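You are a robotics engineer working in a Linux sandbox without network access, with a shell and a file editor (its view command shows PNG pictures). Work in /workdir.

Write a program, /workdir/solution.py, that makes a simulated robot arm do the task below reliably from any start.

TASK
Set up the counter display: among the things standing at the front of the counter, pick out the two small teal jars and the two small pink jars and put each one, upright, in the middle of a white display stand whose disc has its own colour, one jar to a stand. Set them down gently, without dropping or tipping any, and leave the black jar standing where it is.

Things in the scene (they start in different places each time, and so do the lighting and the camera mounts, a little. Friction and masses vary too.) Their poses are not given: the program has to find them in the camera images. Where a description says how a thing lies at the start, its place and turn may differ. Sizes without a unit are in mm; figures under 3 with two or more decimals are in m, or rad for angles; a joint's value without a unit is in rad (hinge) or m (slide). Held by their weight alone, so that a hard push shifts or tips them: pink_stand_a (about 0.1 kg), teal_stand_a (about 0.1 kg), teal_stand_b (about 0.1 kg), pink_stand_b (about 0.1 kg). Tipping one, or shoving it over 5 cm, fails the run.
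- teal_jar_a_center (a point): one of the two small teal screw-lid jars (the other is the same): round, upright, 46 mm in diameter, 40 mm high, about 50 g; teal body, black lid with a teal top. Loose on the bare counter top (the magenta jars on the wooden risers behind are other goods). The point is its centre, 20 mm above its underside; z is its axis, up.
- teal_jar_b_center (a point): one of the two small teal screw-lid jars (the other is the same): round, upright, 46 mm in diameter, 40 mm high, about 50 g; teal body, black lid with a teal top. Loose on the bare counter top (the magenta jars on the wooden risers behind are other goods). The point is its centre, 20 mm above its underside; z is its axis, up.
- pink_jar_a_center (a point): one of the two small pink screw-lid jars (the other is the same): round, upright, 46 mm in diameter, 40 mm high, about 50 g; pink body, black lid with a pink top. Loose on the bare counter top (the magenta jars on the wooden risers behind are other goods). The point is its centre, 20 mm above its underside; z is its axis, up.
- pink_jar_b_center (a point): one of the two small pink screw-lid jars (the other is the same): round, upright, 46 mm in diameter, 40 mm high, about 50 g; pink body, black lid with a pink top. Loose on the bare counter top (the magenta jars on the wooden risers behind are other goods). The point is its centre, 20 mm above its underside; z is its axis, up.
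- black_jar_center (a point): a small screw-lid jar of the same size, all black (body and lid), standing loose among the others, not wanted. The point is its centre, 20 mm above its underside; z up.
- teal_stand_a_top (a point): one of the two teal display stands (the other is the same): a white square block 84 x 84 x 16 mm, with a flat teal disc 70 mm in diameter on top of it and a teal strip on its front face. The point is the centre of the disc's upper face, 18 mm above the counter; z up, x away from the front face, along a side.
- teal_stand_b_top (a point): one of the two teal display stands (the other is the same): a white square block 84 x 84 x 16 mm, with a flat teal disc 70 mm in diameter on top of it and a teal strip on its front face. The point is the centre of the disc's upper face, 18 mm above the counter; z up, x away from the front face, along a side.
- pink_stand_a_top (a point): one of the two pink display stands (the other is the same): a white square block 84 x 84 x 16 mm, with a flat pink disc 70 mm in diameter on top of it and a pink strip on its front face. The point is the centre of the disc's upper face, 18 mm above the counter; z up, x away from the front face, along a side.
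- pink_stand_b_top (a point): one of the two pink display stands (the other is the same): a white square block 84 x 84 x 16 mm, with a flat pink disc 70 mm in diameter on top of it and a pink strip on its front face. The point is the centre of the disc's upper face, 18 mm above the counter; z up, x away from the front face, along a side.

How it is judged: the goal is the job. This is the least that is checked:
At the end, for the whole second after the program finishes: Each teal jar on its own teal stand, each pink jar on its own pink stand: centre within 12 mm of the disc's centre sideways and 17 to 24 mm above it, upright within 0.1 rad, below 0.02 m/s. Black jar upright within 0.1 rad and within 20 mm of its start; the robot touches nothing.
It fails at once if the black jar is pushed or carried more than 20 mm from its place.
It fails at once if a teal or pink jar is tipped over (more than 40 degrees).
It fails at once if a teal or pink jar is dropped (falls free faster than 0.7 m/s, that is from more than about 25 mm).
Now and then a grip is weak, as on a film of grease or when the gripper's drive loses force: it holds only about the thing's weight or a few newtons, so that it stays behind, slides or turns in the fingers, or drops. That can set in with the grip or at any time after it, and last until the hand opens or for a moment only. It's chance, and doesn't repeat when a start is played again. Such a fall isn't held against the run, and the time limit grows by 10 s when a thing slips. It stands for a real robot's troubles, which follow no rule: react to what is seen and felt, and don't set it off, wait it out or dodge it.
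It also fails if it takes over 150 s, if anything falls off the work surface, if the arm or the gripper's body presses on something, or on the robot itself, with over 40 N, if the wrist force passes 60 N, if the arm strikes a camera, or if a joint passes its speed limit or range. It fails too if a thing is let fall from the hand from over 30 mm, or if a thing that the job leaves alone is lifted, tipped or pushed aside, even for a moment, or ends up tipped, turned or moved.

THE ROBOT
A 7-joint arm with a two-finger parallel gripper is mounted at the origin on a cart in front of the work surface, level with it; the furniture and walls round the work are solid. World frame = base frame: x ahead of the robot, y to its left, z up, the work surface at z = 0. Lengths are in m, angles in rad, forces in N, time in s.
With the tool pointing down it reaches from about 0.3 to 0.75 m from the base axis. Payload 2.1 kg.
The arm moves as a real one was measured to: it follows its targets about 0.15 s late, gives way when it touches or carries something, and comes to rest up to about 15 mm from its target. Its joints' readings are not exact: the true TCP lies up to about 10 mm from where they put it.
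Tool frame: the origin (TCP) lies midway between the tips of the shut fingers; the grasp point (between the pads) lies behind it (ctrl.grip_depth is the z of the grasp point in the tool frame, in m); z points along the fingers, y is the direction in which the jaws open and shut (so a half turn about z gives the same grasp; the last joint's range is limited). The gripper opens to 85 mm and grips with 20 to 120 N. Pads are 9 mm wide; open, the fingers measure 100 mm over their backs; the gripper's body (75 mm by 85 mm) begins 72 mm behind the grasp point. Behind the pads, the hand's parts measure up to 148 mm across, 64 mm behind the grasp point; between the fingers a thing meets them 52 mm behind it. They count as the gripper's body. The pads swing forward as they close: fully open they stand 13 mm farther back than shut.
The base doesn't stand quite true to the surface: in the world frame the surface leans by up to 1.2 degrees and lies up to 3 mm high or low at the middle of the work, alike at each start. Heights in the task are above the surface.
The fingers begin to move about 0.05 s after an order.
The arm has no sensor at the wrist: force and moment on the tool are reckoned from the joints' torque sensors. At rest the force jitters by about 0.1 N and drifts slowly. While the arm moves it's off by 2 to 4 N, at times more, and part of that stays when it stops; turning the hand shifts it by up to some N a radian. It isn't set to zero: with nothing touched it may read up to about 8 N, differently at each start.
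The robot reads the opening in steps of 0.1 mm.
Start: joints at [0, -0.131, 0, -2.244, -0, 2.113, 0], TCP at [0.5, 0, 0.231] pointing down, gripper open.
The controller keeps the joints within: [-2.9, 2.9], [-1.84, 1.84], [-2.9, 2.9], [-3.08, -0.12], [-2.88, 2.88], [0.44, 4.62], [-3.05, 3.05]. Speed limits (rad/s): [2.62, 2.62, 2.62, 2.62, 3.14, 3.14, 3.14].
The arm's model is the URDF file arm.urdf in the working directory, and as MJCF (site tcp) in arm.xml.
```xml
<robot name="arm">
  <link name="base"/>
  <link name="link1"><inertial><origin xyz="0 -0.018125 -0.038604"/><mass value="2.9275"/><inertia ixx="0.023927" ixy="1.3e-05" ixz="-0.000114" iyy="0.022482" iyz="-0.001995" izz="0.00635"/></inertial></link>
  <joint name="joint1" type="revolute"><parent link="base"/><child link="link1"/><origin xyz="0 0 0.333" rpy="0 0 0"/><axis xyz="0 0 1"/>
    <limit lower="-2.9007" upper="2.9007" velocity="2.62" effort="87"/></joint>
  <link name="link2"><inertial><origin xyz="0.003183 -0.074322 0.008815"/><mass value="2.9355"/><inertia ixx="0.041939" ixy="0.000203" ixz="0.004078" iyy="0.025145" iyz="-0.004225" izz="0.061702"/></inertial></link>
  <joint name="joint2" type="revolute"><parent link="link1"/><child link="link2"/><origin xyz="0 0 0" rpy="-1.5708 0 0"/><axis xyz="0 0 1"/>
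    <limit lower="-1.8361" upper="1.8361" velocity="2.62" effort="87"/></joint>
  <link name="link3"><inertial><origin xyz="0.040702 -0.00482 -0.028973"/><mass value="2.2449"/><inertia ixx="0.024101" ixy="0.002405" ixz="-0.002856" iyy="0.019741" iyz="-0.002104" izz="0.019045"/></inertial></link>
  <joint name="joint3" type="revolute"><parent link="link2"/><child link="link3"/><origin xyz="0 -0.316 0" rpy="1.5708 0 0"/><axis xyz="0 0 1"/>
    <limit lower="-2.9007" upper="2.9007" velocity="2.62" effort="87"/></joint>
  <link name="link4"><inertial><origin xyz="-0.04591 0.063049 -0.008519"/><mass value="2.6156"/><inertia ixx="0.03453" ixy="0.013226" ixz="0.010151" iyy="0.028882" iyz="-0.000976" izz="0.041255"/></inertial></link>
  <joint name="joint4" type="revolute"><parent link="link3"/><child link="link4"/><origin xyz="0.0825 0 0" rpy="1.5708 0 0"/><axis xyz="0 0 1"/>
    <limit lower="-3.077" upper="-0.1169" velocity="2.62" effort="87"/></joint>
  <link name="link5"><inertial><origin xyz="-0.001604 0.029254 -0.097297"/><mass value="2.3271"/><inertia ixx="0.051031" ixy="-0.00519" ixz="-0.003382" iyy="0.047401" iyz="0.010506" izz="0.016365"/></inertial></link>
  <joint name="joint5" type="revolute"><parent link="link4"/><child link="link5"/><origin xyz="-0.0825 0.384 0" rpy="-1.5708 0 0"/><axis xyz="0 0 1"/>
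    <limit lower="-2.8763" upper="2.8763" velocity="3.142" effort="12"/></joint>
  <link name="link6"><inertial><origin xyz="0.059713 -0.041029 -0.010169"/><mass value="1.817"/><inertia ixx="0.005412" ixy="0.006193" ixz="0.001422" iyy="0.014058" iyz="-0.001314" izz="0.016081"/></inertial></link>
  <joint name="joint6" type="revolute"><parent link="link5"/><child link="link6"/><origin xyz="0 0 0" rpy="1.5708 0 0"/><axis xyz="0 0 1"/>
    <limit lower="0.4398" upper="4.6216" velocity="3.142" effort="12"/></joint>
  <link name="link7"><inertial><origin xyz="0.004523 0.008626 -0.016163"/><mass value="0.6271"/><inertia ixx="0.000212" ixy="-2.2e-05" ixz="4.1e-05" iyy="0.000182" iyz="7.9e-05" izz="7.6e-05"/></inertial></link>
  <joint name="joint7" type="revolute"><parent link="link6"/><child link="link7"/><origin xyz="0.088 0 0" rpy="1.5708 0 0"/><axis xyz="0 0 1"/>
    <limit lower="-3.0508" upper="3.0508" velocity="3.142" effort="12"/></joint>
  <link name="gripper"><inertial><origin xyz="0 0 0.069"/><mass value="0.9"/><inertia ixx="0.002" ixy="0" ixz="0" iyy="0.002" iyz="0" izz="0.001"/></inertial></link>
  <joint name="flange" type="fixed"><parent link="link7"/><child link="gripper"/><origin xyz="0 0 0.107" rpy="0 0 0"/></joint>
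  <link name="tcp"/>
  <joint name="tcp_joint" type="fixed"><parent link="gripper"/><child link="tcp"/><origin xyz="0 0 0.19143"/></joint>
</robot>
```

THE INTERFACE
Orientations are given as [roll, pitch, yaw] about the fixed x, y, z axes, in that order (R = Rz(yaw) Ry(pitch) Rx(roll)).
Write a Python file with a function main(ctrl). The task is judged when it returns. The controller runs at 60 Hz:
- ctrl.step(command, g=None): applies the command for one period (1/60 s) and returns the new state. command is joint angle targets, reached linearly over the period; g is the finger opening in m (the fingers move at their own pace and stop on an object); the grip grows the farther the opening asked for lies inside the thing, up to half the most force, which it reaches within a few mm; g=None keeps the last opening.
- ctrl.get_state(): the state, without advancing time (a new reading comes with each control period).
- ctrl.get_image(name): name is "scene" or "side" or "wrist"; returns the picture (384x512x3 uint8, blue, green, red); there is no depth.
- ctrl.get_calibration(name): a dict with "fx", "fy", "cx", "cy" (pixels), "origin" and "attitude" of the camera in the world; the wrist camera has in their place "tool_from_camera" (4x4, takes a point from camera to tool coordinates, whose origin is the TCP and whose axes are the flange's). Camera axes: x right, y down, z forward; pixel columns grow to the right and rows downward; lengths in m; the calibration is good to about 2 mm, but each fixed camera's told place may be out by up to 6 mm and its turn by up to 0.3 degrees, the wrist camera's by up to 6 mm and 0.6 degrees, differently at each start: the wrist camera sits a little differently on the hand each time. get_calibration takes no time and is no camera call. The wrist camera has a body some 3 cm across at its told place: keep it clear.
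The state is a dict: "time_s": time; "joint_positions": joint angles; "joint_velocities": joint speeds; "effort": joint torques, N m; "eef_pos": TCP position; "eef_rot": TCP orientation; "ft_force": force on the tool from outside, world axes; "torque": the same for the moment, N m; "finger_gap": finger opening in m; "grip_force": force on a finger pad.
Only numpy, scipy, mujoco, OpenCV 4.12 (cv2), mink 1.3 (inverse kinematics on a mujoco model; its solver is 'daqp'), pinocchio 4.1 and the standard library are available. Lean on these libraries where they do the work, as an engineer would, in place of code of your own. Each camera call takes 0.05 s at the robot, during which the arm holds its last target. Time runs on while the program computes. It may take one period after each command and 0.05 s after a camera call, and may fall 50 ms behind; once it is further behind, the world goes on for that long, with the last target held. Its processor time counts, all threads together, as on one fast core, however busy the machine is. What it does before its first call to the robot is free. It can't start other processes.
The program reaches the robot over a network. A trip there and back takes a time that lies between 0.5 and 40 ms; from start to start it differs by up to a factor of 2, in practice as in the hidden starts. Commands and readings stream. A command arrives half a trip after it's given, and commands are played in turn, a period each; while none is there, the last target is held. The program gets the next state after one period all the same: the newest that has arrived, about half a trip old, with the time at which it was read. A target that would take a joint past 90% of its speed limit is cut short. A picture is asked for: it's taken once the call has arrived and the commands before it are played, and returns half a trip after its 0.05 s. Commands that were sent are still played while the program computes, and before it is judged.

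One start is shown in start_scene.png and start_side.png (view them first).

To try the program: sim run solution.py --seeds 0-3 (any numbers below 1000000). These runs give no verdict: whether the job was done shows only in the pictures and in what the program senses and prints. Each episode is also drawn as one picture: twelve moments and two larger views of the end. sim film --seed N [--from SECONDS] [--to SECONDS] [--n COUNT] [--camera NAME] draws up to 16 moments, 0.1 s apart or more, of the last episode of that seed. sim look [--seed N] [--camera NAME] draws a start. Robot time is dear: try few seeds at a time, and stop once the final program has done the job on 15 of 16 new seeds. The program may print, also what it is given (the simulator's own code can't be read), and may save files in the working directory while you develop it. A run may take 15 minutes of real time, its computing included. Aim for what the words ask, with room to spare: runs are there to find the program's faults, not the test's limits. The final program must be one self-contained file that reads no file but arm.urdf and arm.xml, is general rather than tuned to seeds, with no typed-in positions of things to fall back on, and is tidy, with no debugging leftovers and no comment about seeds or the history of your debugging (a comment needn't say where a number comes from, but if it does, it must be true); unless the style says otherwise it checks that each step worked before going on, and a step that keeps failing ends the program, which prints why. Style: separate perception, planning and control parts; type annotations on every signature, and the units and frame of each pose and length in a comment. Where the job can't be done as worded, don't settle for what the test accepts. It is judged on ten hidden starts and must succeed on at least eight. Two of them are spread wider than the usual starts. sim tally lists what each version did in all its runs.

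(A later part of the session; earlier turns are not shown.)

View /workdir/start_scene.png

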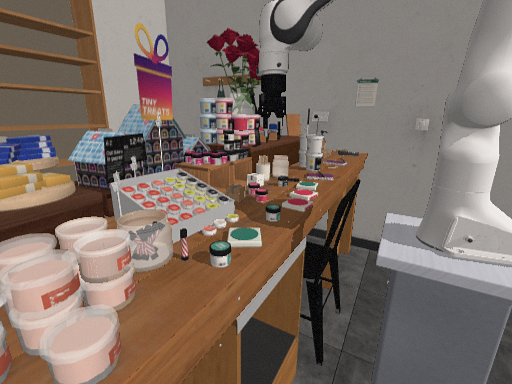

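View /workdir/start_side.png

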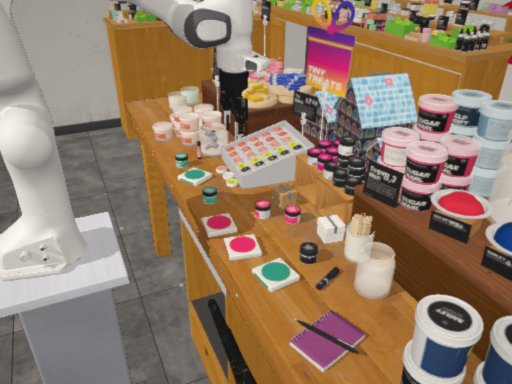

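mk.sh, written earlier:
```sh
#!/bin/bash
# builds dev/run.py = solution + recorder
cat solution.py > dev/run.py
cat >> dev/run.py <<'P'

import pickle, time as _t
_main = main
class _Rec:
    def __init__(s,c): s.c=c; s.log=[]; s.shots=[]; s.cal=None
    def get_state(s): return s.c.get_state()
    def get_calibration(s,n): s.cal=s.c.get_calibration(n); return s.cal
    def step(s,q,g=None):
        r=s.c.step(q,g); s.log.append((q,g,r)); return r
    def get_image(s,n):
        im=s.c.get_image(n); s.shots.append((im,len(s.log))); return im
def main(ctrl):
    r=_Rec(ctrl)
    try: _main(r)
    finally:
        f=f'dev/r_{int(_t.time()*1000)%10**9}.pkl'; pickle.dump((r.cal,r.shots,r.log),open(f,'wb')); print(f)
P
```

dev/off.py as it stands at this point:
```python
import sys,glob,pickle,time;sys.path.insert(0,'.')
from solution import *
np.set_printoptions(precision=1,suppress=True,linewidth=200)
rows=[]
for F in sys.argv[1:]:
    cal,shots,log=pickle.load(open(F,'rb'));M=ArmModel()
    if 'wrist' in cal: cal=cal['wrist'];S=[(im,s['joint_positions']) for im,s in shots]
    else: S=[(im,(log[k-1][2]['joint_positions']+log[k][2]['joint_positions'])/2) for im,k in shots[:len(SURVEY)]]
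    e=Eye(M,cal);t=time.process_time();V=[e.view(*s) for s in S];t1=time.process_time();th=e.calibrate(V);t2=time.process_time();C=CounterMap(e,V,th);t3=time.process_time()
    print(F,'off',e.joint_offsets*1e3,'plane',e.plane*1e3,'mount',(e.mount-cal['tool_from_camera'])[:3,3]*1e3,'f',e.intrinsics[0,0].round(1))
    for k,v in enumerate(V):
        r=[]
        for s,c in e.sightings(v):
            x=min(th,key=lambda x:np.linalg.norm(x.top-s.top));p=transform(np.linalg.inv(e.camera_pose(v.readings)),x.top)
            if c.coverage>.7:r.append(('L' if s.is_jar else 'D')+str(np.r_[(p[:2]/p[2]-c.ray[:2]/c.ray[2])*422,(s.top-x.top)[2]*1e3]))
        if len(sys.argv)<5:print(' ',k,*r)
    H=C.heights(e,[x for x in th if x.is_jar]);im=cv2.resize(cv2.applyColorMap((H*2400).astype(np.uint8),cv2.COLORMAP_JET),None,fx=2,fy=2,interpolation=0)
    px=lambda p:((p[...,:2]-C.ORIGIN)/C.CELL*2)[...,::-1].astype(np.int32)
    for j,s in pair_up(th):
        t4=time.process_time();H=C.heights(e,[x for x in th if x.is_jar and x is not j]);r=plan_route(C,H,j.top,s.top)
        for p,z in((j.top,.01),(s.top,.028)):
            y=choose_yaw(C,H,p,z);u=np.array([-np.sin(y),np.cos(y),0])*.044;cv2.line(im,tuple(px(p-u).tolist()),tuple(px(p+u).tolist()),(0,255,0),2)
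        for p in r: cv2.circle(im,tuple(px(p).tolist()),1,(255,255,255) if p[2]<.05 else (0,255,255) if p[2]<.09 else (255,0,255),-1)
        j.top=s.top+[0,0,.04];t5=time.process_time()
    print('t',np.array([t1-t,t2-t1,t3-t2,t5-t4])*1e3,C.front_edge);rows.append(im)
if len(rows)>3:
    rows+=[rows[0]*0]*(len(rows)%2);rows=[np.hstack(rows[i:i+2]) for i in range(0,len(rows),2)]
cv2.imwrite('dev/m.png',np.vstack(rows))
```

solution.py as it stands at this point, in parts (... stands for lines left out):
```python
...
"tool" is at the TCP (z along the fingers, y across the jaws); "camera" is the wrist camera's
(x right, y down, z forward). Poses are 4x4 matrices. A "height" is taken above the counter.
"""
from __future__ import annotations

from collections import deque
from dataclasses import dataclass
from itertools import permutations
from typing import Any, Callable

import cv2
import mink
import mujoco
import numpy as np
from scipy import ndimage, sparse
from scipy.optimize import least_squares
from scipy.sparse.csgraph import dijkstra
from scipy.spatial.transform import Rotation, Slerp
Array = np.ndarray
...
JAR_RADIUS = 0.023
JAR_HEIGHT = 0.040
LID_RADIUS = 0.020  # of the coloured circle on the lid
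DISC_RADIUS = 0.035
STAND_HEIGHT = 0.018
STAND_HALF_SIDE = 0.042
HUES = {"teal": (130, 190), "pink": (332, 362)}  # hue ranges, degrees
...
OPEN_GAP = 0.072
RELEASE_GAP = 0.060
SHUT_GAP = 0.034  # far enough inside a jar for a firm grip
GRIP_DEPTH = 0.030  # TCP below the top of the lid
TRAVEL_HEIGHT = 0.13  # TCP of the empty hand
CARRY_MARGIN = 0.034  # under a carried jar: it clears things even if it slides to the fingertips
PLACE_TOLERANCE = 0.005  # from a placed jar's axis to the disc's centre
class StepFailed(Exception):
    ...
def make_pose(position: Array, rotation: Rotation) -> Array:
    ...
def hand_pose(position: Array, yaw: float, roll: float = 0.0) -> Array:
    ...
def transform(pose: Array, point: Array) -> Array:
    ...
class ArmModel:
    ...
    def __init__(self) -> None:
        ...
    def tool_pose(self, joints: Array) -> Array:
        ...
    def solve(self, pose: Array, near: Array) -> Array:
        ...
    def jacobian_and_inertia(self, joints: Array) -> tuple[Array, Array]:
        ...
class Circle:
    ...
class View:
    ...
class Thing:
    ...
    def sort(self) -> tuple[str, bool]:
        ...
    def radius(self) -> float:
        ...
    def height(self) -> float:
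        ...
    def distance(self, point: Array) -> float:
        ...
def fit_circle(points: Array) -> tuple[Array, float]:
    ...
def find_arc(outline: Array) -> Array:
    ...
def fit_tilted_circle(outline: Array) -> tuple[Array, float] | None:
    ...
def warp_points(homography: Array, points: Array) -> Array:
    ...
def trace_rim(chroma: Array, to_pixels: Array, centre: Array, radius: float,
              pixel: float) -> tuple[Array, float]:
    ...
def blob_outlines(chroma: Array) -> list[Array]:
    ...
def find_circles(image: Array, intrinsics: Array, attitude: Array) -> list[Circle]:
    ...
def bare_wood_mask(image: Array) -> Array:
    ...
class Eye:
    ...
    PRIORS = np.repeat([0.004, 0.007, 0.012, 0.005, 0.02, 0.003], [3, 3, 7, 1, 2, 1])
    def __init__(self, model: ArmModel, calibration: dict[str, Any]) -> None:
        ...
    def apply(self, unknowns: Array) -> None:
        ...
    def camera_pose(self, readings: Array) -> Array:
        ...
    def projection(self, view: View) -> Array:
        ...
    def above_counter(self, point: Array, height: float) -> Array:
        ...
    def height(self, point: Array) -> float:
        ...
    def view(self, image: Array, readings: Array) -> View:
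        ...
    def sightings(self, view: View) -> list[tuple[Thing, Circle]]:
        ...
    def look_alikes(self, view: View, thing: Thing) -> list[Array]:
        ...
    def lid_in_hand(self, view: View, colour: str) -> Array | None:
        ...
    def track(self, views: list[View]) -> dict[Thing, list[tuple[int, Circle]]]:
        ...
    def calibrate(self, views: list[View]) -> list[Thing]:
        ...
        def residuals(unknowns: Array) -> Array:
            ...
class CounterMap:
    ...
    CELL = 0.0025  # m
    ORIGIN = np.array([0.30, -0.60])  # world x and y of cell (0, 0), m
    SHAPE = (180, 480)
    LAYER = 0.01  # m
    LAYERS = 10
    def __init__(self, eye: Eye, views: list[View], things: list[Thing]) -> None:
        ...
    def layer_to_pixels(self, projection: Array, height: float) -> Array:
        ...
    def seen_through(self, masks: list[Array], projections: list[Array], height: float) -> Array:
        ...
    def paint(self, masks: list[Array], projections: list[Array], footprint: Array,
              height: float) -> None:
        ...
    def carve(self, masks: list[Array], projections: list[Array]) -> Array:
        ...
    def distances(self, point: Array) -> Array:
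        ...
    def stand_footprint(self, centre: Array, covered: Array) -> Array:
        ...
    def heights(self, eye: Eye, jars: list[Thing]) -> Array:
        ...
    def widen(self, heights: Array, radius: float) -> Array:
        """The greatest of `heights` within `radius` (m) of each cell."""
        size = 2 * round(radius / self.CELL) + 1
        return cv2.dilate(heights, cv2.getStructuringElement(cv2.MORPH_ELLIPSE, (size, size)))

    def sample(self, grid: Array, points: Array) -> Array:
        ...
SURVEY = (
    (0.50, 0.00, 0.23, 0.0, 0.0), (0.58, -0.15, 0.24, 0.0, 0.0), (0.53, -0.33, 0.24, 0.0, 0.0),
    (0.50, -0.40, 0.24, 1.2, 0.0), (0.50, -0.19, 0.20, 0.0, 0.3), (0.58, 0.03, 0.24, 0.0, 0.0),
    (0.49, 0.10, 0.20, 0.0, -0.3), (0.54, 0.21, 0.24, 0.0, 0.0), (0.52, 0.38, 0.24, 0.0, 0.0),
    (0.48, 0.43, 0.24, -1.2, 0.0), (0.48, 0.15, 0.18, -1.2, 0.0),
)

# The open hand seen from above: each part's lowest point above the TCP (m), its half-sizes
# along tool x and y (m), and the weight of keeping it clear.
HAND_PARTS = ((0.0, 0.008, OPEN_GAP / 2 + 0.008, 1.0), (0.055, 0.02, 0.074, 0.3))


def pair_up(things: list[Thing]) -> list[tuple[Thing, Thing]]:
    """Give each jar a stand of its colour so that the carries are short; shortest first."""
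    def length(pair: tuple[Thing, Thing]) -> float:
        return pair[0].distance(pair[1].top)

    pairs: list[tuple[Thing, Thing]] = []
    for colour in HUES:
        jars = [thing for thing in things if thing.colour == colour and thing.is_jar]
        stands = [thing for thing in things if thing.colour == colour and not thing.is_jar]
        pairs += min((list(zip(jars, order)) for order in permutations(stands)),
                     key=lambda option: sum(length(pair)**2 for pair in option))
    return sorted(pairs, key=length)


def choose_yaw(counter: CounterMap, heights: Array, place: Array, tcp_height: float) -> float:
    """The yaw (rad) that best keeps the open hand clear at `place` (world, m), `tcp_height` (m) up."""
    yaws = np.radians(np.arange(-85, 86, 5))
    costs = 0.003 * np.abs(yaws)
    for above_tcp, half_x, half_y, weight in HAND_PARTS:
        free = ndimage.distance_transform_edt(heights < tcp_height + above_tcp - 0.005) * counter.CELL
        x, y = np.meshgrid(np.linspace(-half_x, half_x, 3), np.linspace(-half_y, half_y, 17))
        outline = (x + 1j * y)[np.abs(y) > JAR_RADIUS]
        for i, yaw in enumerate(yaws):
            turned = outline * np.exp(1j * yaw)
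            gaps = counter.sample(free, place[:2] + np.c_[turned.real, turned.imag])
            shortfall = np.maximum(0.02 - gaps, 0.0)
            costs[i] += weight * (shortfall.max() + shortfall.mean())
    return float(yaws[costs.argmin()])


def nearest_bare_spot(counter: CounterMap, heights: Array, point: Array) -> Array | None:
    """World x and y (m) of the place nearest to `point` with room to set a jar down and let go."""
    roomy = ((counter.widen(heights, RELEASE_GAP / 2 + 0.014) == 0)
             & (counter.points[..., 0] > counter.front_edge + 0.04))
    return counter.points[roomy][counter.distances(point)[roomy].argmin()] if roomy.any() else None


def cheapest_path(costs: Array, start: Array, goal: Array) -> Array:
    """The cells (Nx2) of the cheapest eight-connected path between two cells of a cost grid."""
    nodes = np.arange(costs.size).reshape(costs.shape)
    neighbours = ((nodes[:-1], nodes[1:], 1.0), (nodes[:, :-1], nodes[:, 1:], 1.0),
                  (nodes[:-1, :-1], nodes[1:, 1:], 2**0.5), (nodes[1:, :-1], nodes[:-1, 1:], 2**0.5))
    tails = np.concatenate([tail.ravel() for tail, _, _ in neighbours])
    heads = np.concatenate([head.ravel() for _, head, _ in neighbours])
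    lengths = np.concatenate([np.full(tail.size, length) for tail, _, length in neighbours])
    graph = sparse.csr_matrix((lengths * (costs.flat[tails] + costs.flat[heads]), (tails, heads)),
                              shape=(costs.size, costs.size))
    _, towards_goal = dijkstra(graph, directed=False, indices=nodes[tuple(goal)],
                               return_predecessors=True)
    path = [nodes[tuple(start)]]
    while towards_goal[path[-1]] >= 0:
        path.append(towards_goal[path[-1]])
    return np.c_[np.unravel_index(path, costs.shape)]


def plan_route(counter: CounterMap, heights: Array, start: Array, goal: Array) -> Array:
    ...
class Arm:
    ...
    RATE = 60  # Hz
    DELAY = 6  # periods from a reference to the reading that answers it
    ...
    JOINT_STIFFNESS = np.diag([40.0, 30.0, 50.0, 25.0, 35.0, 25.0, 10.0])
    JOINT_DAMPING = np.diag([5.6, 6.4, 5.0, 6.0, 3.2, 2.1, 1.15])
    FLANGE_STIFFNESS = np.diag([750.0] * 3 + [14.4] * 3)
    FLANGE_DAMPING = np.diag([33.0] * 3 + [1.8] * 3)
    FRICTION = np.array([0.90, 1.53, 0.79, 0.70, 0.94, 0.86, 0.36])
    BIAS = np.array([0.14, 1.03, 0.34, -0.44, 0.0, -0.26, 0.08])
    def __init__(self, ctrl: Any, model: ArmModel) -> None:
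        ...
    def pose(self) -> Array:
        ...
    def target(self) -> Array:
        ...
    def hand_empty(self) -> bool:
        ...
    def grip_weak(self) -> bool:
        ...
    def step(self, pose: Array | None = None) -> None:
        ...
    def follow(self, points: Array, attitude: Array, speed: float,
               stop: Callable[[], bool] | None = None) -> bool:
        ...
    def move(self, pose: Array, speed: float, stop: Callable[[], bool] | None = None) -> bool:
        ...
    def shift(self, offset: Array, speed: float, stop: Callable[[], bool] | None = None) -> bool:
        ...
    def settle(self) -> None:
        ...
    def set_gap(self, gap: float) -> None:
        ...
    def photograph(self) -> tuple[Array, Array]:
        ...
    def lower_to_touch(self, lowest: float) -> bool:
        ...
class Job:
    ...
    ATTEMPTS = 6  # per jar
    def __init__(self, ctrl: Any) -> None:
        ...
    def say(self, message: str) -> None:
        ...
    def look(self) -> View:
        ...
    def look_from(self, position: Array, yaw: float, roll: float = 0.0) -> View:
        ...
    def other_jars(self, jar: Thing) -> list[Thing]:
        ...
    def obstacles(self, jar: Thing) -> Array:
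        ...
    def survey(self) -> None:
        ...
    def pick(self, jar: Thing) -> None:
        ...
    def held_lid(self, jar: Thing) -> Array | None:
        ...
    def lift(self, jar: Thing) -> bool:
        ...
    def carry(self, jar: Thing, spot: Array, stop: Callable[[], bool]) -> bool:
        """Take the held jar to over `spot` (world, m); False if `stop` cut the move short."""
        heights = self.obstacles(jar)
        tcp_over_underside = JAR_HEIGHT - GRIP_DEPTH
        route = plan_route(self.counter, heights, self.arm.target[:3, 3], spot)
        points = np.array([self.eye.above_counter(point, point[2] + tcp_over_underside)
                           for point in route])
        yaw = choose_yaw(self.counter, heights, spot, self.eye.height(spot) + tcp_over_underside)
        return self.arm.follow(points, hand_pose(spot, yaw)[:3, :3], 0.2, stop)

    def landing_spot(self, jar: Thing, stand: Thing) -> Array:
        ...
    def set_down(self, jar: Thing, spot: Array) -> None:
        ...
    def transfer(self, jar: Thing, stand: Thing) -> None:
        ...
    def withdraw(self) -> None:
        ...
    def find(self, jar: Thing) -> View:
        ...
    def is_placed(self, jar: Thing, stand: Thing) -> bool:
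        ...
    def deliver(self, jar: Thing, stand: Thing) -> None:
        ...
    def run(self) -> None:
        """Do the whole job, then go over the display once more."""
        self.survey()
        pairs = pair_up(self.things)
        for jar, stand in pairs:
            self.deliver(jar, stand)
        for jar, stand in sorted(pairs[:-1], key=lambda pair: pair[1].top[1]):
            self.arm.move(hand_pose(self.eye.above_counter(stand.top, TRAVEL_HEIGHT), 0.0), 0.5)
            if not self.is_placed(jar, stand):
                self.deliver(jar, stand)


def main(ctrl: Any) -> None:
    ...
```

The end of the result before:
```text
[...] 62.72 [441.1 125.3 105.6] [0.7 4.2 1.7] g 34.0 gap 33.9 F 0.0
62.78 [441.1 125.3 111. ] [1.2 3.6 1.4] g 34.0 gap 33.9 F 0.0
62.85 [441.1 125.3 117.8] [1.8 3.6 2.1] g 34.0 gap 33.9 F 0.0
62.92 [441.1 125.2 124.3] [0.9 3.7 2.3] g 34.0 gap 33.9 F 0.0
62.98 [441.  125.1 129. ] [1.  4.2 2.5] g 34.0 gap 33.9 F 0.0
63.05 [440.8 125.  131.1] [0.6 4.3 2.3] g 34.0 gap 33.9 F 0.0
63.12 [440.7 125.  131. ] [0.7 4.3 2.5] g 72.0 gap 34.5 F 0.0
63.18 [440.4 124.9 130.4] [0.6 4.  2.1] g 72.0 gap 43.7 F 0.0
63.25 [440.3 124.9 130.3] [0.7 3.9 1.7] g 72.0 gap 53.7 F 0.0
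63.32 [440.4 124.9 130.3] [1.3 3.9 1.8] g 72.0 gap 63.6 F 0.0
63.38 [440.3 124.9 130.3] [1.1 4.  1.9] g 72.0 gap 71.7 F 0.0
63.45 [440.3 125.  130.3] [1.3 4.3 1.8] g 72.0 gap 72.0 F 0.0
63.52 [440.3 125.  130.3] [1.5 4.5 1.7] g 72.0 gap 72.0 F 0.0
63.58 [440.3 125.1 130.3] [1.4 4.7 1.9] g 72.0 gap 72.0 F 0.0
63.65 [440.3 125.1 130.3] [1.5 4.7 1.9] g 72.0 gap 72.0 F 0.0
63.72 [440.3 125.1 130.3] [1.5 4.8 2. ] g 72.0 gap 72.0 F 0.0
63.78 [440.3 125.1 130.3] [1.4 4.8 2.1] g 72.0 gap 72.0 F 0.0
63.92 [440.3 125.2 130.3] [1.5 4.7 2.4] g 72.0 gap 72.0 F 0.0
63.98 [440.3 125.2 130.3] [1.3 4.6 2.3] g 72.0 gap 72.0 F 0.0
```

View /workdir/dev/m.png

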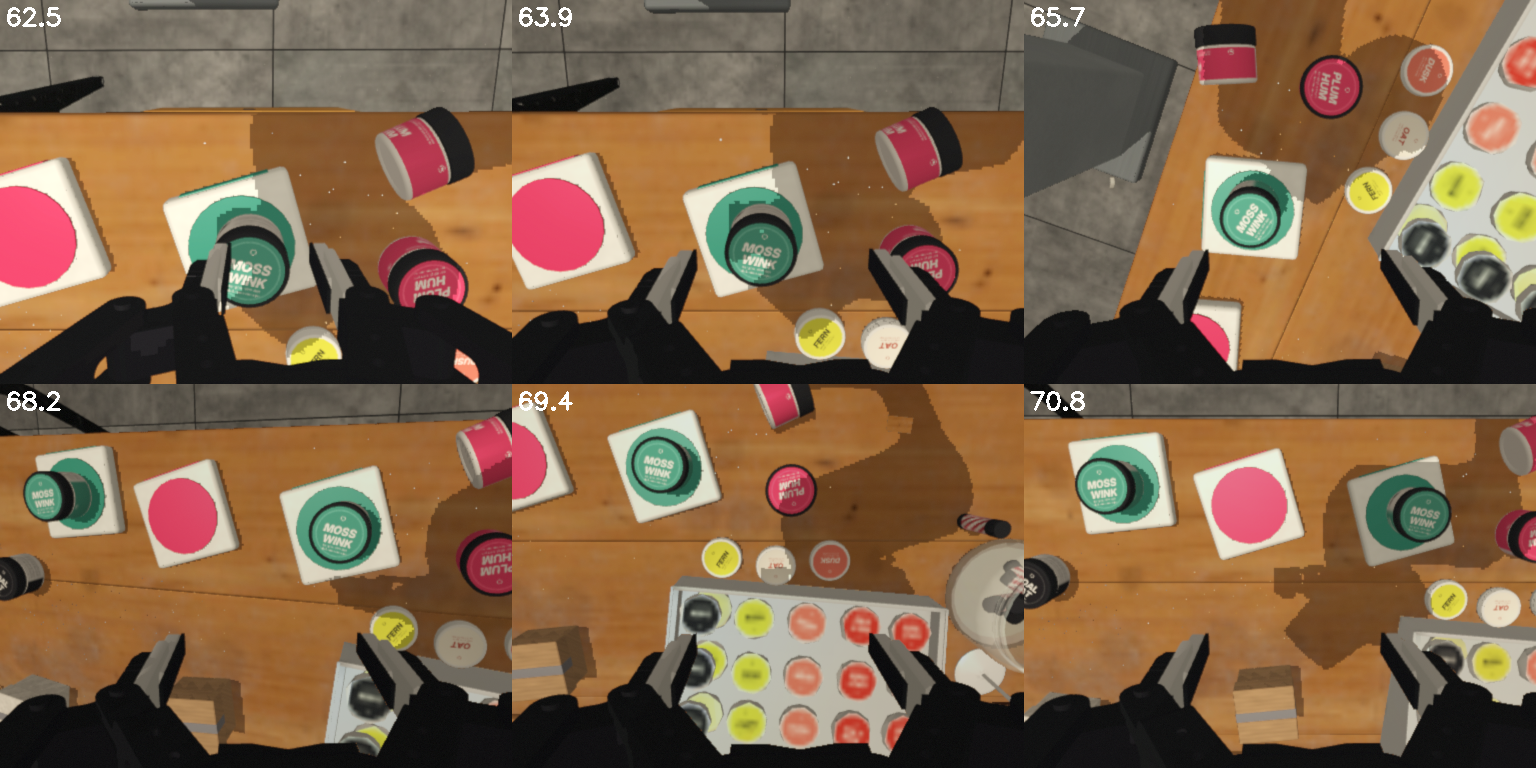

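```bash
cd /workdir; python3 - <<'E'
s=open('solution.py').read()
def cut(a,b,new):
    global s
    i=s.index(a);j=s.index(b,i) if b else len(s);s=s[:i]+new+s[j:]
def rep(a,b):
    global s
    assert a in s,a
    s=s.replace(a,b)
rep("from itertools import permutations\n","from functools import cache\n")
cut("def pair_up(","def choose_yaw","")
rep("0.074, 0.3))\n","0.074, 0.3))\nLOAD_REACH = JAR_RADIUS + 0.016  # sideways: a held jar, a finger and a margin, m\n")
rep("return cv2.dilate(heights, cv2.getStructuringElement(cv2.MORPH_ELLIPSE, (size, size)))","""disc = cv2.getStructuringElement(cv2.MORPH_ELLIPSE, (size, size))
        return cv2.dilate(heights.astype(np.float32), disc)""")
cut("def cheapest_path(","# ------",'''class Routes:
    """The least risky ways of carrying a jar from one place to any other.

    They stay low, and where they can over level ground and back from the front edge,
    so that a jar which slips out has a short fall and stays upright.
    """

    STRIDE = 2  # map cells between nodes

    def __init__(self, counter: CounterMap, heights: Array, start: Array) -> None:
        """Plan over a height map (m) from a world point (m)."""
        self.counter, self.heights, self.start = counter, heights, start
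        stand_tops = ndimage.binary_erosion(counter.stands, iterations=3)
        uneven = (counter.widen(heights, JAR_RADIUS) > 0) & ~stand_tops
        climb = np.maximum(counter.widen(heights, LOAD_REACH + 0.005) - STAND_HEIGHT, 0.0)
        brink = np.maximum(counter.front_edge + 0.04 - counter.points[..., 0], 0.0)
        risk = 1.0 + counter.stands + 7.0 * uneven + 500.0 * climb + 3000.0 * brink
        risk = ndimage.gaussian_filter(risk, 1.5)[::self.STRIDE, ::self.STRIDE]
        self.places = counter.points[::self.STRIDE, ::self.STRIDE].reshape(-1, 2)  # world, m

        nodes = np.arange(risk.size).reshape(risk.shape)
        tails = np.concatenate([nodes[:-1], nodes[:, :-1], nodes[:-1, :-1], nodes[1:, :-1]], axis=None)
        heads = np.concatenate([nodes[1:], nodes[:, 1:], nodes[1:, 1:], nodes[:-1, 1:]], axis=None)
        lengths = np.linalg.norm(self.places[heads] - self.places[tails], axis=1)
        graph = sparse.csr_matrix((lengths * (risk.flat[tails] + risk.flat[heads]), (tails, heads)),
                                  shape=(risk.size, risk.size))
        self.totals, self.previous = dijkstra(graph, directed=False, indices=self.node(start),
                                              return_predecessors=True)

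    def node(self, point: Array) -> int:
        """The node nearest to a world point (m)."""
        return int(np.linalg.norm(self.places - point[:2], axis=1).argmin())

    def risk(self, goal: Array) -> float:
        """The summed risk of the route to a world point (m)."""
        return float(self.totals[self.node(goal)])

    def to(self, goal: Array) -> Array:
        """Points (Nx3: world x, y and height, m) for the jar's underside, ending over `goal`."""
        nodes = [self.node(goal)]
        while self.previous[nodes[-1]] >= 0:
            nodes.append(self.previous[nodes[-1]])
        path = np.vstack([[self.start[:2]] * 5, self.places[nodes[::-1]], [goal[:2]] * 5])
        path = ndimage.gaussian_filter1d(np.repeat(path, 2, axis=0), 4, axis=0, mode="nearest")
        beneath = self.counter.sample(self.counter.widen(self.heights, LOAD_REACH), path)
        envelope = ndimage.uniform_filter1d(ndimage.maximum_filter1d(beneath, 15), 15)
        return np.c_[path, envelope + CARRY_MARGIN]


def plan_moves(counter: CounterMap, eye: Eye, things: list[Thing]) -> list[tuple[Thing, Thing]]:
    """Pair each jar with a stand of its colour, in the order whose routes are least risky."""
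    all_stands = frozenset(thing for thing in things if not thing.is_jar)

    @cache
    def best(jars: frozenset[Thing], stands: frozenset[Thing]) -> tuple[float, list[tuple[Thing, Thing]]]:
        """The least risk, and the moves, for the jars and the empty stands that are left."""
        placed = [Thing(stand.colour, True, stand.top + [0, 0, JAR_HEIGHT])
                  for stand in all_stands - stands]
        options = []
        for jar in jars:
            routes = Routes(counter, counter.heights(eye, [*(jars - {jar}), *placed]), jar.top)
            for stand in stands:
                if stand.colour == jar.colour:
                    risk, moves = best(jars - {jar}, stands - {stand})
                    options.append((routes.risk(stand.top) + risk, [(jar, stand), *moves]))
        return min(options, key=lambda option: option[0], default=(0.0, []))

    return best(frozenset(things) - all_stands, all_stands)[1]


''')
rep("plan_route(self.counter, heights, self.arm.target[:3, 3], spot)","Routes(self.counter, heights, self.arm.target[:3, 3]).to(spot)")
rep("pairs = pair_up(self.things)","pairs = plan_moves(self.counter, self.eye, self.things)")
open('solution.py','w').write(s)
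o=open('dev/off.py').read()
o=o.replace("for j,s in pair_up(th):","t0=time.process_time();PM=plan_moves(C,e,th);print('plan s',time.process_time()-t0)\n    for j,s in PM:").replace("plan_route(C,H,j.top,s.top)","Routes(C,H,j.top).to(s.top)")
open('dev/off.py','w').write(o)
E
python3 dev/off.py $(ls dev/r_* | head -6) dev/p2_* | grep -v off
```

View /workdir/dev/m.png

```text
plan s 1.7821903319999999
t [363.4 469.4 193.3  49.5] 0.3825
plan s 1.7821574489999996
t [368.5 372.8 188.   44.4] 0.3825
plan s 1.6708936239999996
t [334.9 255.9 176.6  47.4] 0.3825
plan s 1.6566762269999984
t [349.6 362.6 168.2  44.6] 0.3825
plan s 1.676592695
t [327.9 362.4 183.6  42.7] 0.3825
plan s 1.5949483139999998
t [327.8 252.2 171.8  44.4] 0.3825
plan s 1.7418426109999992
t [305.6 385.  171.4  48. ] 0.3825
plan s 1.789066769999998
t [362.2 357.  197.8  47.3] 0.3825
plan s 1.7572148659999982
t [360.5 448.3 195.9  47.8] 0.3825
```

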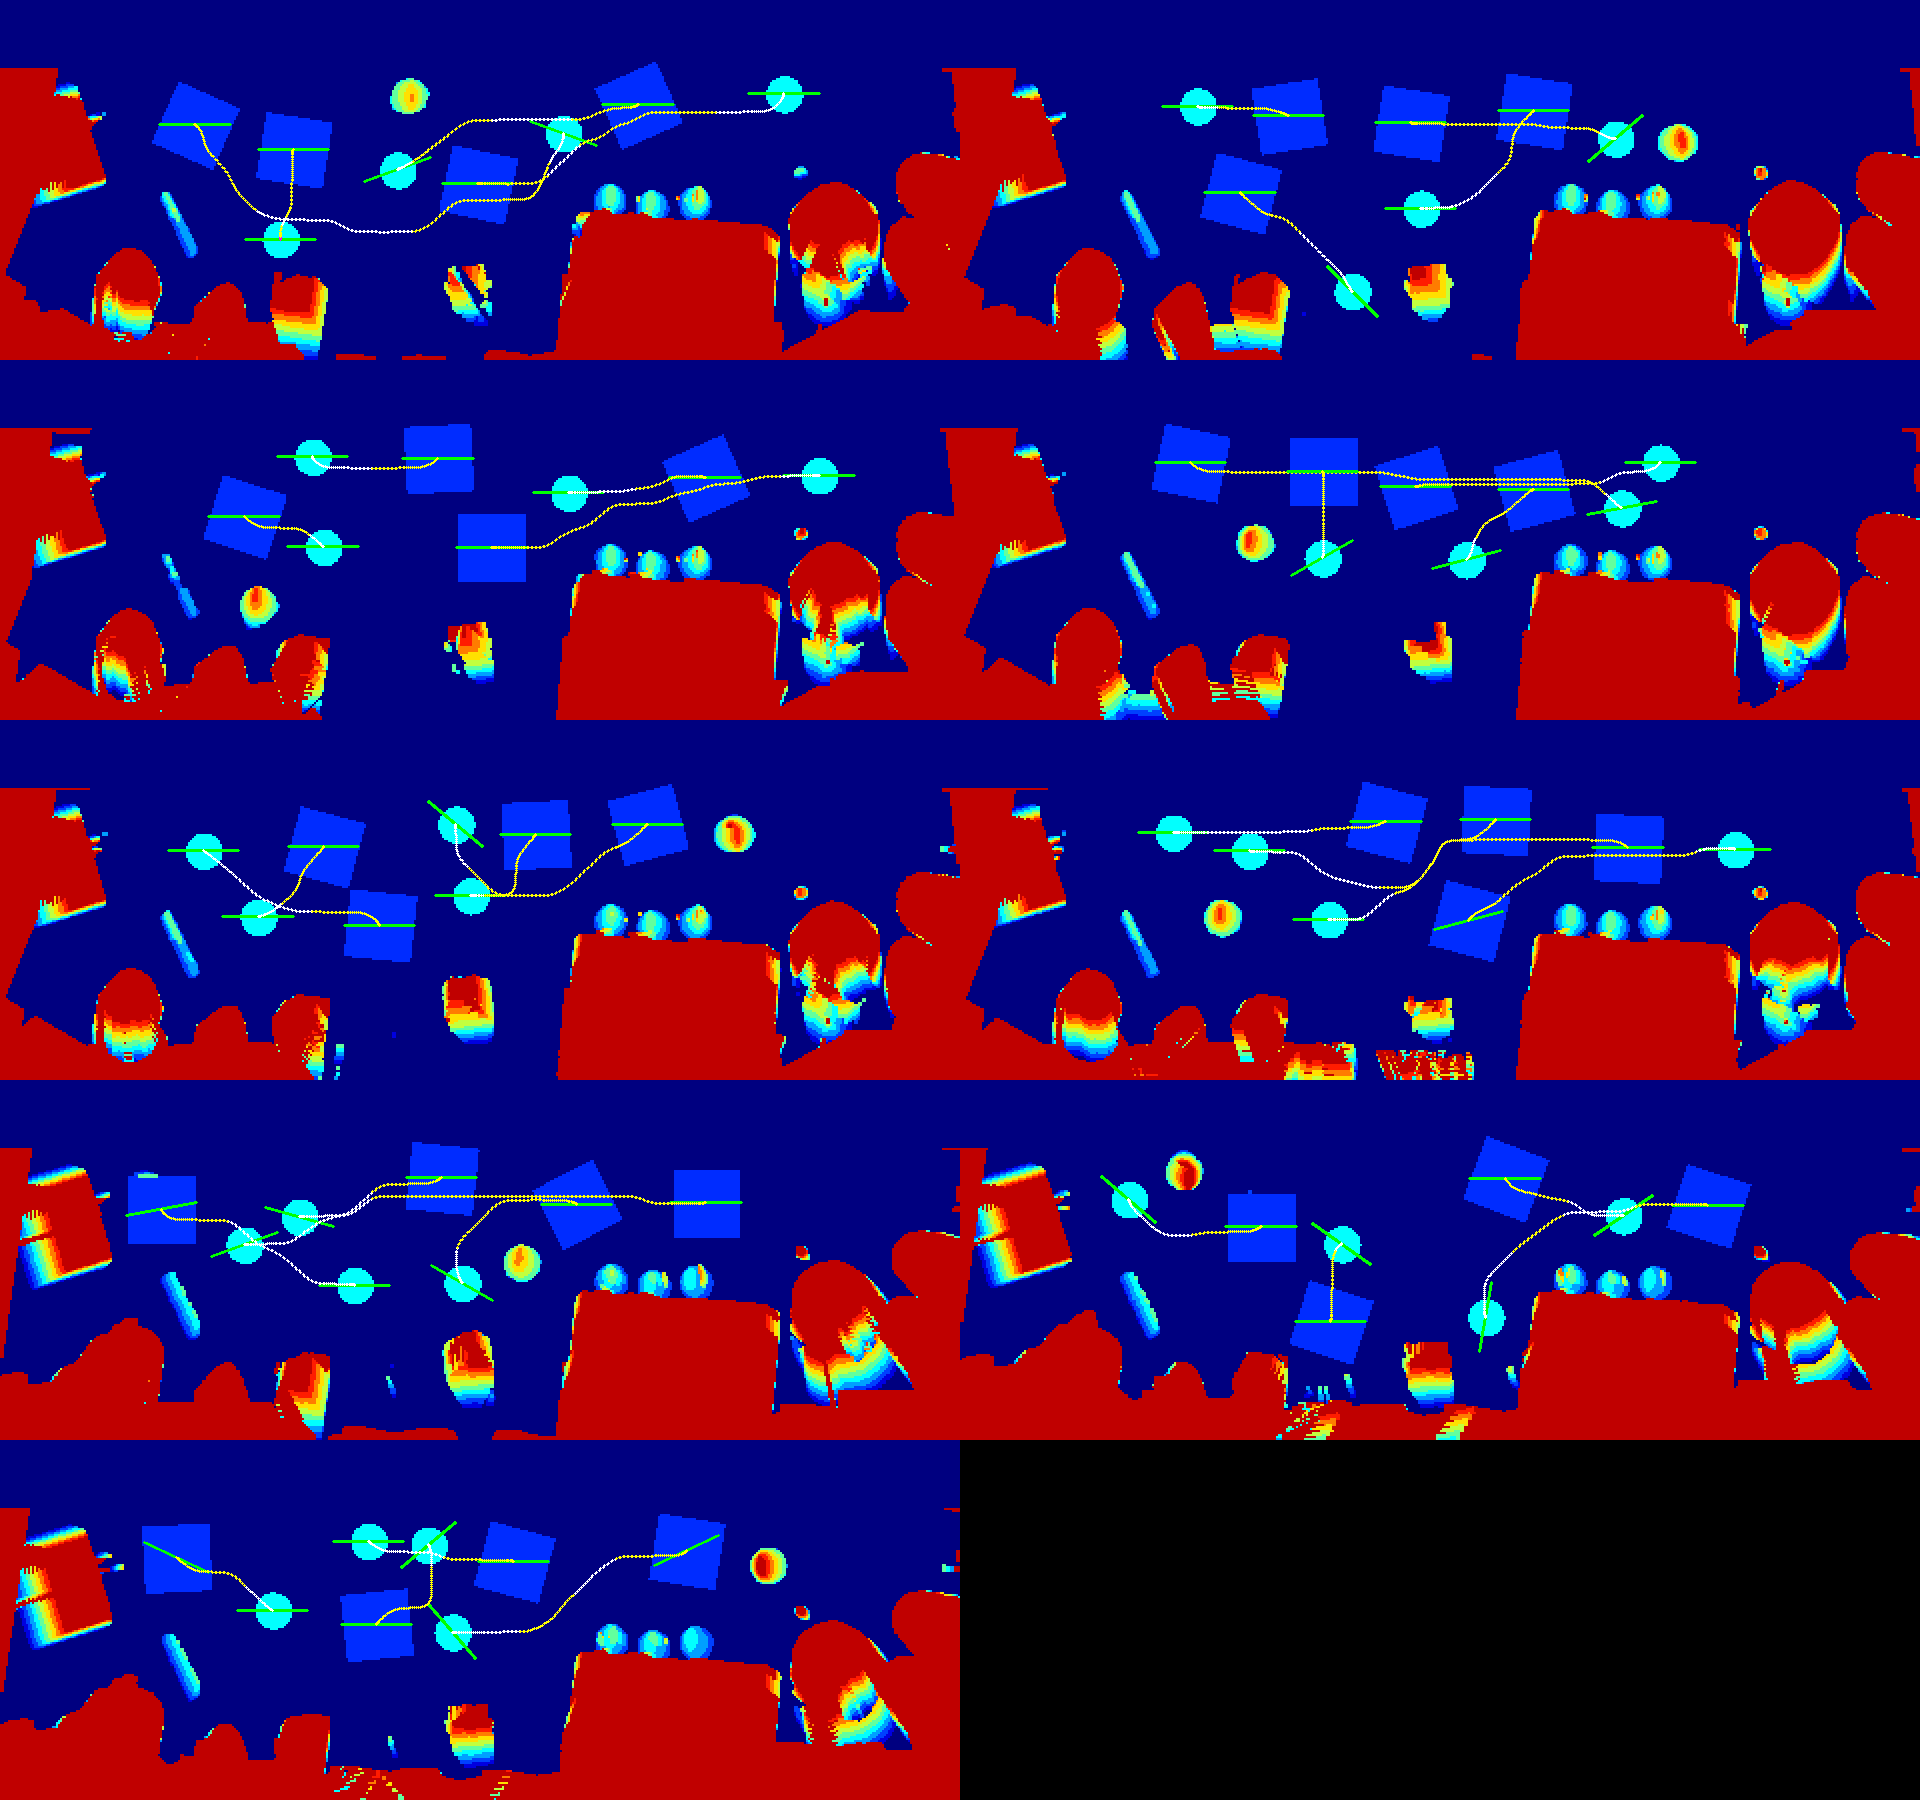

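```bash
cd /workdir; cat > dev/inject.py <<'E'

# fault injection
_J=Job
class Job(_J):
    def carry(self,jar,spot,stop):
        p0=self.arm.pose[:2,3].copy();far=lambda d:np.linalg.norm(self.arm.pose[:2,3]-p0)>d
        W=self.counter.widen(self.obstacles(jar),.05);bare=lambda:self.counter.sample(W,self.arm.pose[None,:2,3])[0]==0
        if getattr(self,'drops',0)<2 and jar.distance(spot)>.15:
            c=[0]
            def st():
                if (c[0] or far(.03) and bare()) and c[0]<13:
                    if not c[0]: print('INJ drop');self.drops=getattr(self,'drops',0)+1
                    c[0]+=1;self.arm.gap=.05 if c[0]<13 else SHUT_GAP;return False
                return stop()
            return super().carry(jar,spot,st)
        return super().carry(jar,spot,stop)
E
dev/mk.sh; cat dev/run.py dev/inject.py > dev/run_inj.py; sim run dev/run_inj.py --seeds 8; awk 'length>105{print FILENAME": "FNR": "length}' solution.py; sed -n 1,50p solution.py; sed -n 255,385p solution.py
```

```text
seed 8: ran (87.8 s, 1.83 s of it while the program computed)
  peaks (forces smoothed over 0.04 s; joint_speed as a share of its limit): {'wrist_N': 7.99, 'joint_speed': 0.53}
  printed:
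    INJ drop
      23.7 s  pink jar: weak grip while carrying, setting it down
      24.1 s  pink jar: it slipped out of the hand
      25.7 s  pink jar is 304.3 mm from the middle of its stand
      38.1 s  pink jar is 0.7 mm from the middle of its stand
    INJ drop
      44.2 s  teal jar: weak grip while carrying, setting it down
      44.6 s  teal jar: it slipped out of the hand
      46.2 s  teal jar is 312.8 mm from the middle of its stand
      58.1 s  teal jar is 1.5 mm from the middle of its stand
      71.0 s  teal jar is 1.3 mm from the middle of its stand
      82.5 s  pink jar is 1.6 mm from the middle of its stand
      83.8 s  pink jar is 0.7 mm from the middle of its stand
      85.0 s  teal jar is 1.4 mm from the middle of its stand
      86.3 s  teal jar is 1.4 mm from the middle of its stand
      86.3 s  all four jars are on their stands
    dev/r_223404390.pkl
seed 8 drawn, picture: /workdir/pics/film_15_8.png
1 run
solution.py: 470: 106
solution.py: 603: 106
"""Put the two teal and the two pink jars on the display stands of their colour.

The wrist camera surveys the counter. The same pictures calibrate the camera mount and the
joint readings, and give a map of what stands where. Each jar is then gripped from above,
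carried low along a route over bare counter, lowered until it touches, and checked.

Units are m, rad, N and s. Frames: "world" is the robot's base frame (x ahead, y left, z up);
"tool" is at the TCP (z along the fingers, y across the jaws); "camera" is the wrist camera's
(x right, y down, z forward). Poses are 4x4 matrices. A "height" is taken above the counter.
"""
from __future__ import annotations

from collections import deque
from dataclasses import dataclass
from functools import cache
from typing import Any, Callable

import cv2
import mink
import mujoco
import numpy as np
from scipy import ndimage, sparse
from scipy.optimize import least_squares
from scipy.sparse.csgraph import dijkstra
from scipy.spatial.transform import Rotation, Slerp

Array = np.ndarray

# The things, m.
JAR_RADIUS = 0.023
JAR_HEIGHT = 0.040
LID_RADIUS = 0.020  # of the coloured circle on the lid
DISC_RADIUS = 0.035
STAND_HEIGHT = 0.018
STAND_HALF_SIDE = 0.042
HUES = {"teal": (130, 190), "pink": (332, 362)}  # hue ranges, degrees

# The way they are handled, m.
OPEN_GAP = 0.072
RELEASE_GAP = 0.060
SHUT_GAP = 0.034  # far enough inside a jar for a firm grip
GRIP_DEPTH = 0.030  # TCP below the top of the lid
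TRAVEL_HEIGHT = 0.13  # TCP of the empty hand
CARRY_MARGIN = 0.034  # under a carried jar: it clears things even if it slides to the fingertips
PLACE_TOLERANCE = 0.005  # from a placed jar's axis to the disc's centre


class StepFailed(Exception):
    """A step did not have the effect it should have; the message says why."""

        for pixels in blob_outlines(chroma * ((hue - low) % 360 <= high - low)):
            outline = warp_points(to_plane, pixels)
            fit, coverage = fit_tilted_circle(outline), 0.0
            if fit is None and len(arc := find_arc(outline)) > 30:
                rim, coverage = trace_rim(chroma, to_pixels, *fit_circle(arc), 1 / intrinsics[0, 0])
                fit = fit_circle(rim) if coverage > 0.35 else None
            if fit is None:
                continue
            centre, radius = fit
            rings = warp_points(to_pixels, centre + np.multiply.outer([0.92, 1.08], outline - centre))
            inside, outside = np.median(ndimage.map_coordinates(
                brightness, [rings[..., 1], rings[..., 0]], order=1, mode="nearest"), axis=1)
            ray = attitude.T @ np.r_[centre, -1.0] / radius
            found.append(Circle(colour, ray, coverage, black_rim=outside < 0.7 * inside))
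    circles: list[Circle] = []
    for circle in sorted(found, key=lambda circle: -circle.coverage):
        if all(np.linalg.norm(circle.ray - kept.ray) > 1.0 for kept in circles):  # not a repeat
            circles.append(circle)
    return circles


def bare_wood_mask(image: Array) -> Array:
    """The pixels (0 or 1) that show the counter top; wooden goods are paler and yellower."""
    hsv = cv2.cvtColor(cv2.blur(image, (3, 3)).astype(np.float32) / 255, cv2.COLOR_BGR2HSV)
    woody = cv2.inRange(hsv, (16, 0.35, 0.15), (44, 1, 1)) > 0
    if not woody.any():
        return np.zeros(woody.shape, np.uint8)
    hue, saturation, value = np.median(hsv[woody], axis=0)
    yellower = hsv[..., 0] - hue  # degrees
    paler = 1 - hsv[..., 1] / saturation
    mask = ((yellower > -6) & (paler < 0.33) & (yellower / 3 + paler / 0.2 < 1.7)
            & (hsv[..., 2] > 0.3 * value))
    return cv2.morphologyEx(mask.astype(np.uint8), cv2.MORPH_CLOSE, np.ones((3, 3)))


class Eye:
    """The wrist camera's geometry, and everything that is calibrated through it."""

    # Expected size of each unknown: the mount's shift (m) and turn (rad), the joint offsets
    # (rad), the counter's level (m) and slopes, and the relative error of the focal length.
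    PRIORS = np.repeat([0.004, 0.007, 0.012, 0.005, 0.02, 0.003], [3, 3, 7, 1, 2, 1])

    def __init__(self, model: ArmModel, calibration: dict[str, Any]) -> None:
        self.model = model
        self.told = calibration
        self.apply(np.zeros(len(self.PRIORS)))

    def apply(self, unknowns: Array) -> None:
        """Set the calibration from a vector ordered like PRIORS."""
        correction = make_pose(unknowns[:3], Rotation.from_rotvec(unknowns[3:6]))
        self.mount = self.told["tool_from_camera"] @ correction  # the camera in the tool frame
        self.joint_offsets = unknowns[6:13].copy()  # true angle minus reading, rad
        self.plane = unknowns[13:16].copy()  # the counter's z (m) at (0.5, 0), dz/dx and dz/dy
        scale = 1 + unknowns[16]
        self.intrinsics = np.array([[self.told["fx"] * scale, 0, self.told["cx"]],
                                    [0, self.told["fy"] * scale, self.told["cy"]], [0, 0, 1]])

    def camera_pose(self, readings: Array) -> Array:
        """World pose of the camera at these joint readings (rad)."""
        return self.model.tool_pose(readings + self.joint_offsets) @ self.mount

    def projection(self, view: View) -> Array:
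        """The 3x4 matrix that takes (world x, y, height, 1), in m, to the pixels of a view."""
        to_world = np.eye(4)
        to_world[2] = [*self.plane[1:], 1.0, self.above_counter(np.zeros(2), 0.0)[2]]
        return self.intrinsics @ np.linalg.inv(self.camera_pose(view.readings))[:3] @ to_world

    def above_counter(self, point: Array, height: float) -> Array:
        """The world point (m) at `height` (m) over the counter, at the x and y of `point`."""
        return np.r_[point[:2], self.plane @ [1.0, point[0] - 0.5, point[1]] + height]

    def height(self, point: Array) -> float:
        """Height (m) of a world point (m) over the counter."""
        return float(point[2] - self.above_counter(point, 0.0)[2])

    def view(self, image: Array, readings: Array) -> View:
        """Analyse a picture taken at these joint readings (rad)."""
        attitude = self.camera_pose(readings)[:3, :3]
        return View(image, readings, find_circles(image, self.intrinsics, attitude))

    def sightings(self, view: View) -> list[tuple[Thing, Circle]]:
        """The circles whose apparent size suits a jar or a stand down on the counter."""
        camera = self.camera_pose(view.readings)
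        found = []
        for circle in view.circles:
            thing = Thing(circle.colour, is_jar=circle.black_rim, top=np.zeros(3))
            # Size gives a rough range; the nearest level that it can rest at gives a fine one.
            sight = camera[:3, :3] @ circle.ray * thing.radius
            rough = camera[:3, 3] + sight
            supports = (0.0, STAND_HEIGHT) if thing.is_jar else (0.0,)
            rise = min((support + thing.height - self.height(rough) for support in supports), key=abs)
            if abs(rise) < 0.025:
                thing.top = rough + sight * rise / sight[2]
                found.append((thing, circle))
        return found

    def look_alikes(self, view: View, thing: Thing) -> list[Array]:
        """The tops (world, m) of the things of this one's sort in a view, nearest to it first."""
        tops = [seen.top for seen, _ in self.sightings(view) if seen.sort == thing.sort]
        return sorted(tops, key=thing.distance)

    def lid_in_hand(self, view: View, colour: str) -> Array | None:
        """The centre (tool frame, m) of a lid of this colour between the fingers, if any."""
        for circle in view.circles:
            lid = transform(self.mount, circle.ray * LID_RADIUS)
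            if circle.colour == colour and np.linalg.norm(lid[:2]) < 0.02 and -0.05 < lid[2] < 0.01:
                return lid
        return None

    def track(self, views: list[View]) -> dict[Thing, list[tuple[int, Circle]]]:
        """The two best-seen things of each sort, each with its circles by view number."""
        tracks: dict[Thing, list[tuple[int, Circle]]] = {}
        for number, view in enumerate(views):
            for seen, circle in self.sightings(view):
                if circle.coverage > 0.7:
                    same = [thing for thing in tracks
                            if thing.sort == seen.sort and thing.distance(seen.top) < 0.035]
                    tracks.setdefault(same[0] if same else seen, []).append((number, circle))
        best = {}
        for colour in HUES:
            for is_jar in (True, False):
                alike = [thing for thing in tracks if thing.sort == (colour, is_jar)]
                if len(alike) < 2:
                    raise StepFailed(f"found {len(alike)} {colour} {'jars' if is_jar else 'stands'}")
                for thing in sorted(alike, key=lambda thing: -len(tracks[thing]))[:2]:
                    best[thing] = tracks[thing]
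        return best

    def calibrate(self, views: list[View]) -> list[Thing]:
        """Bundle-adjust the calibration together with the jars and stands, and return these."""
        tracks = self.track(views)
```

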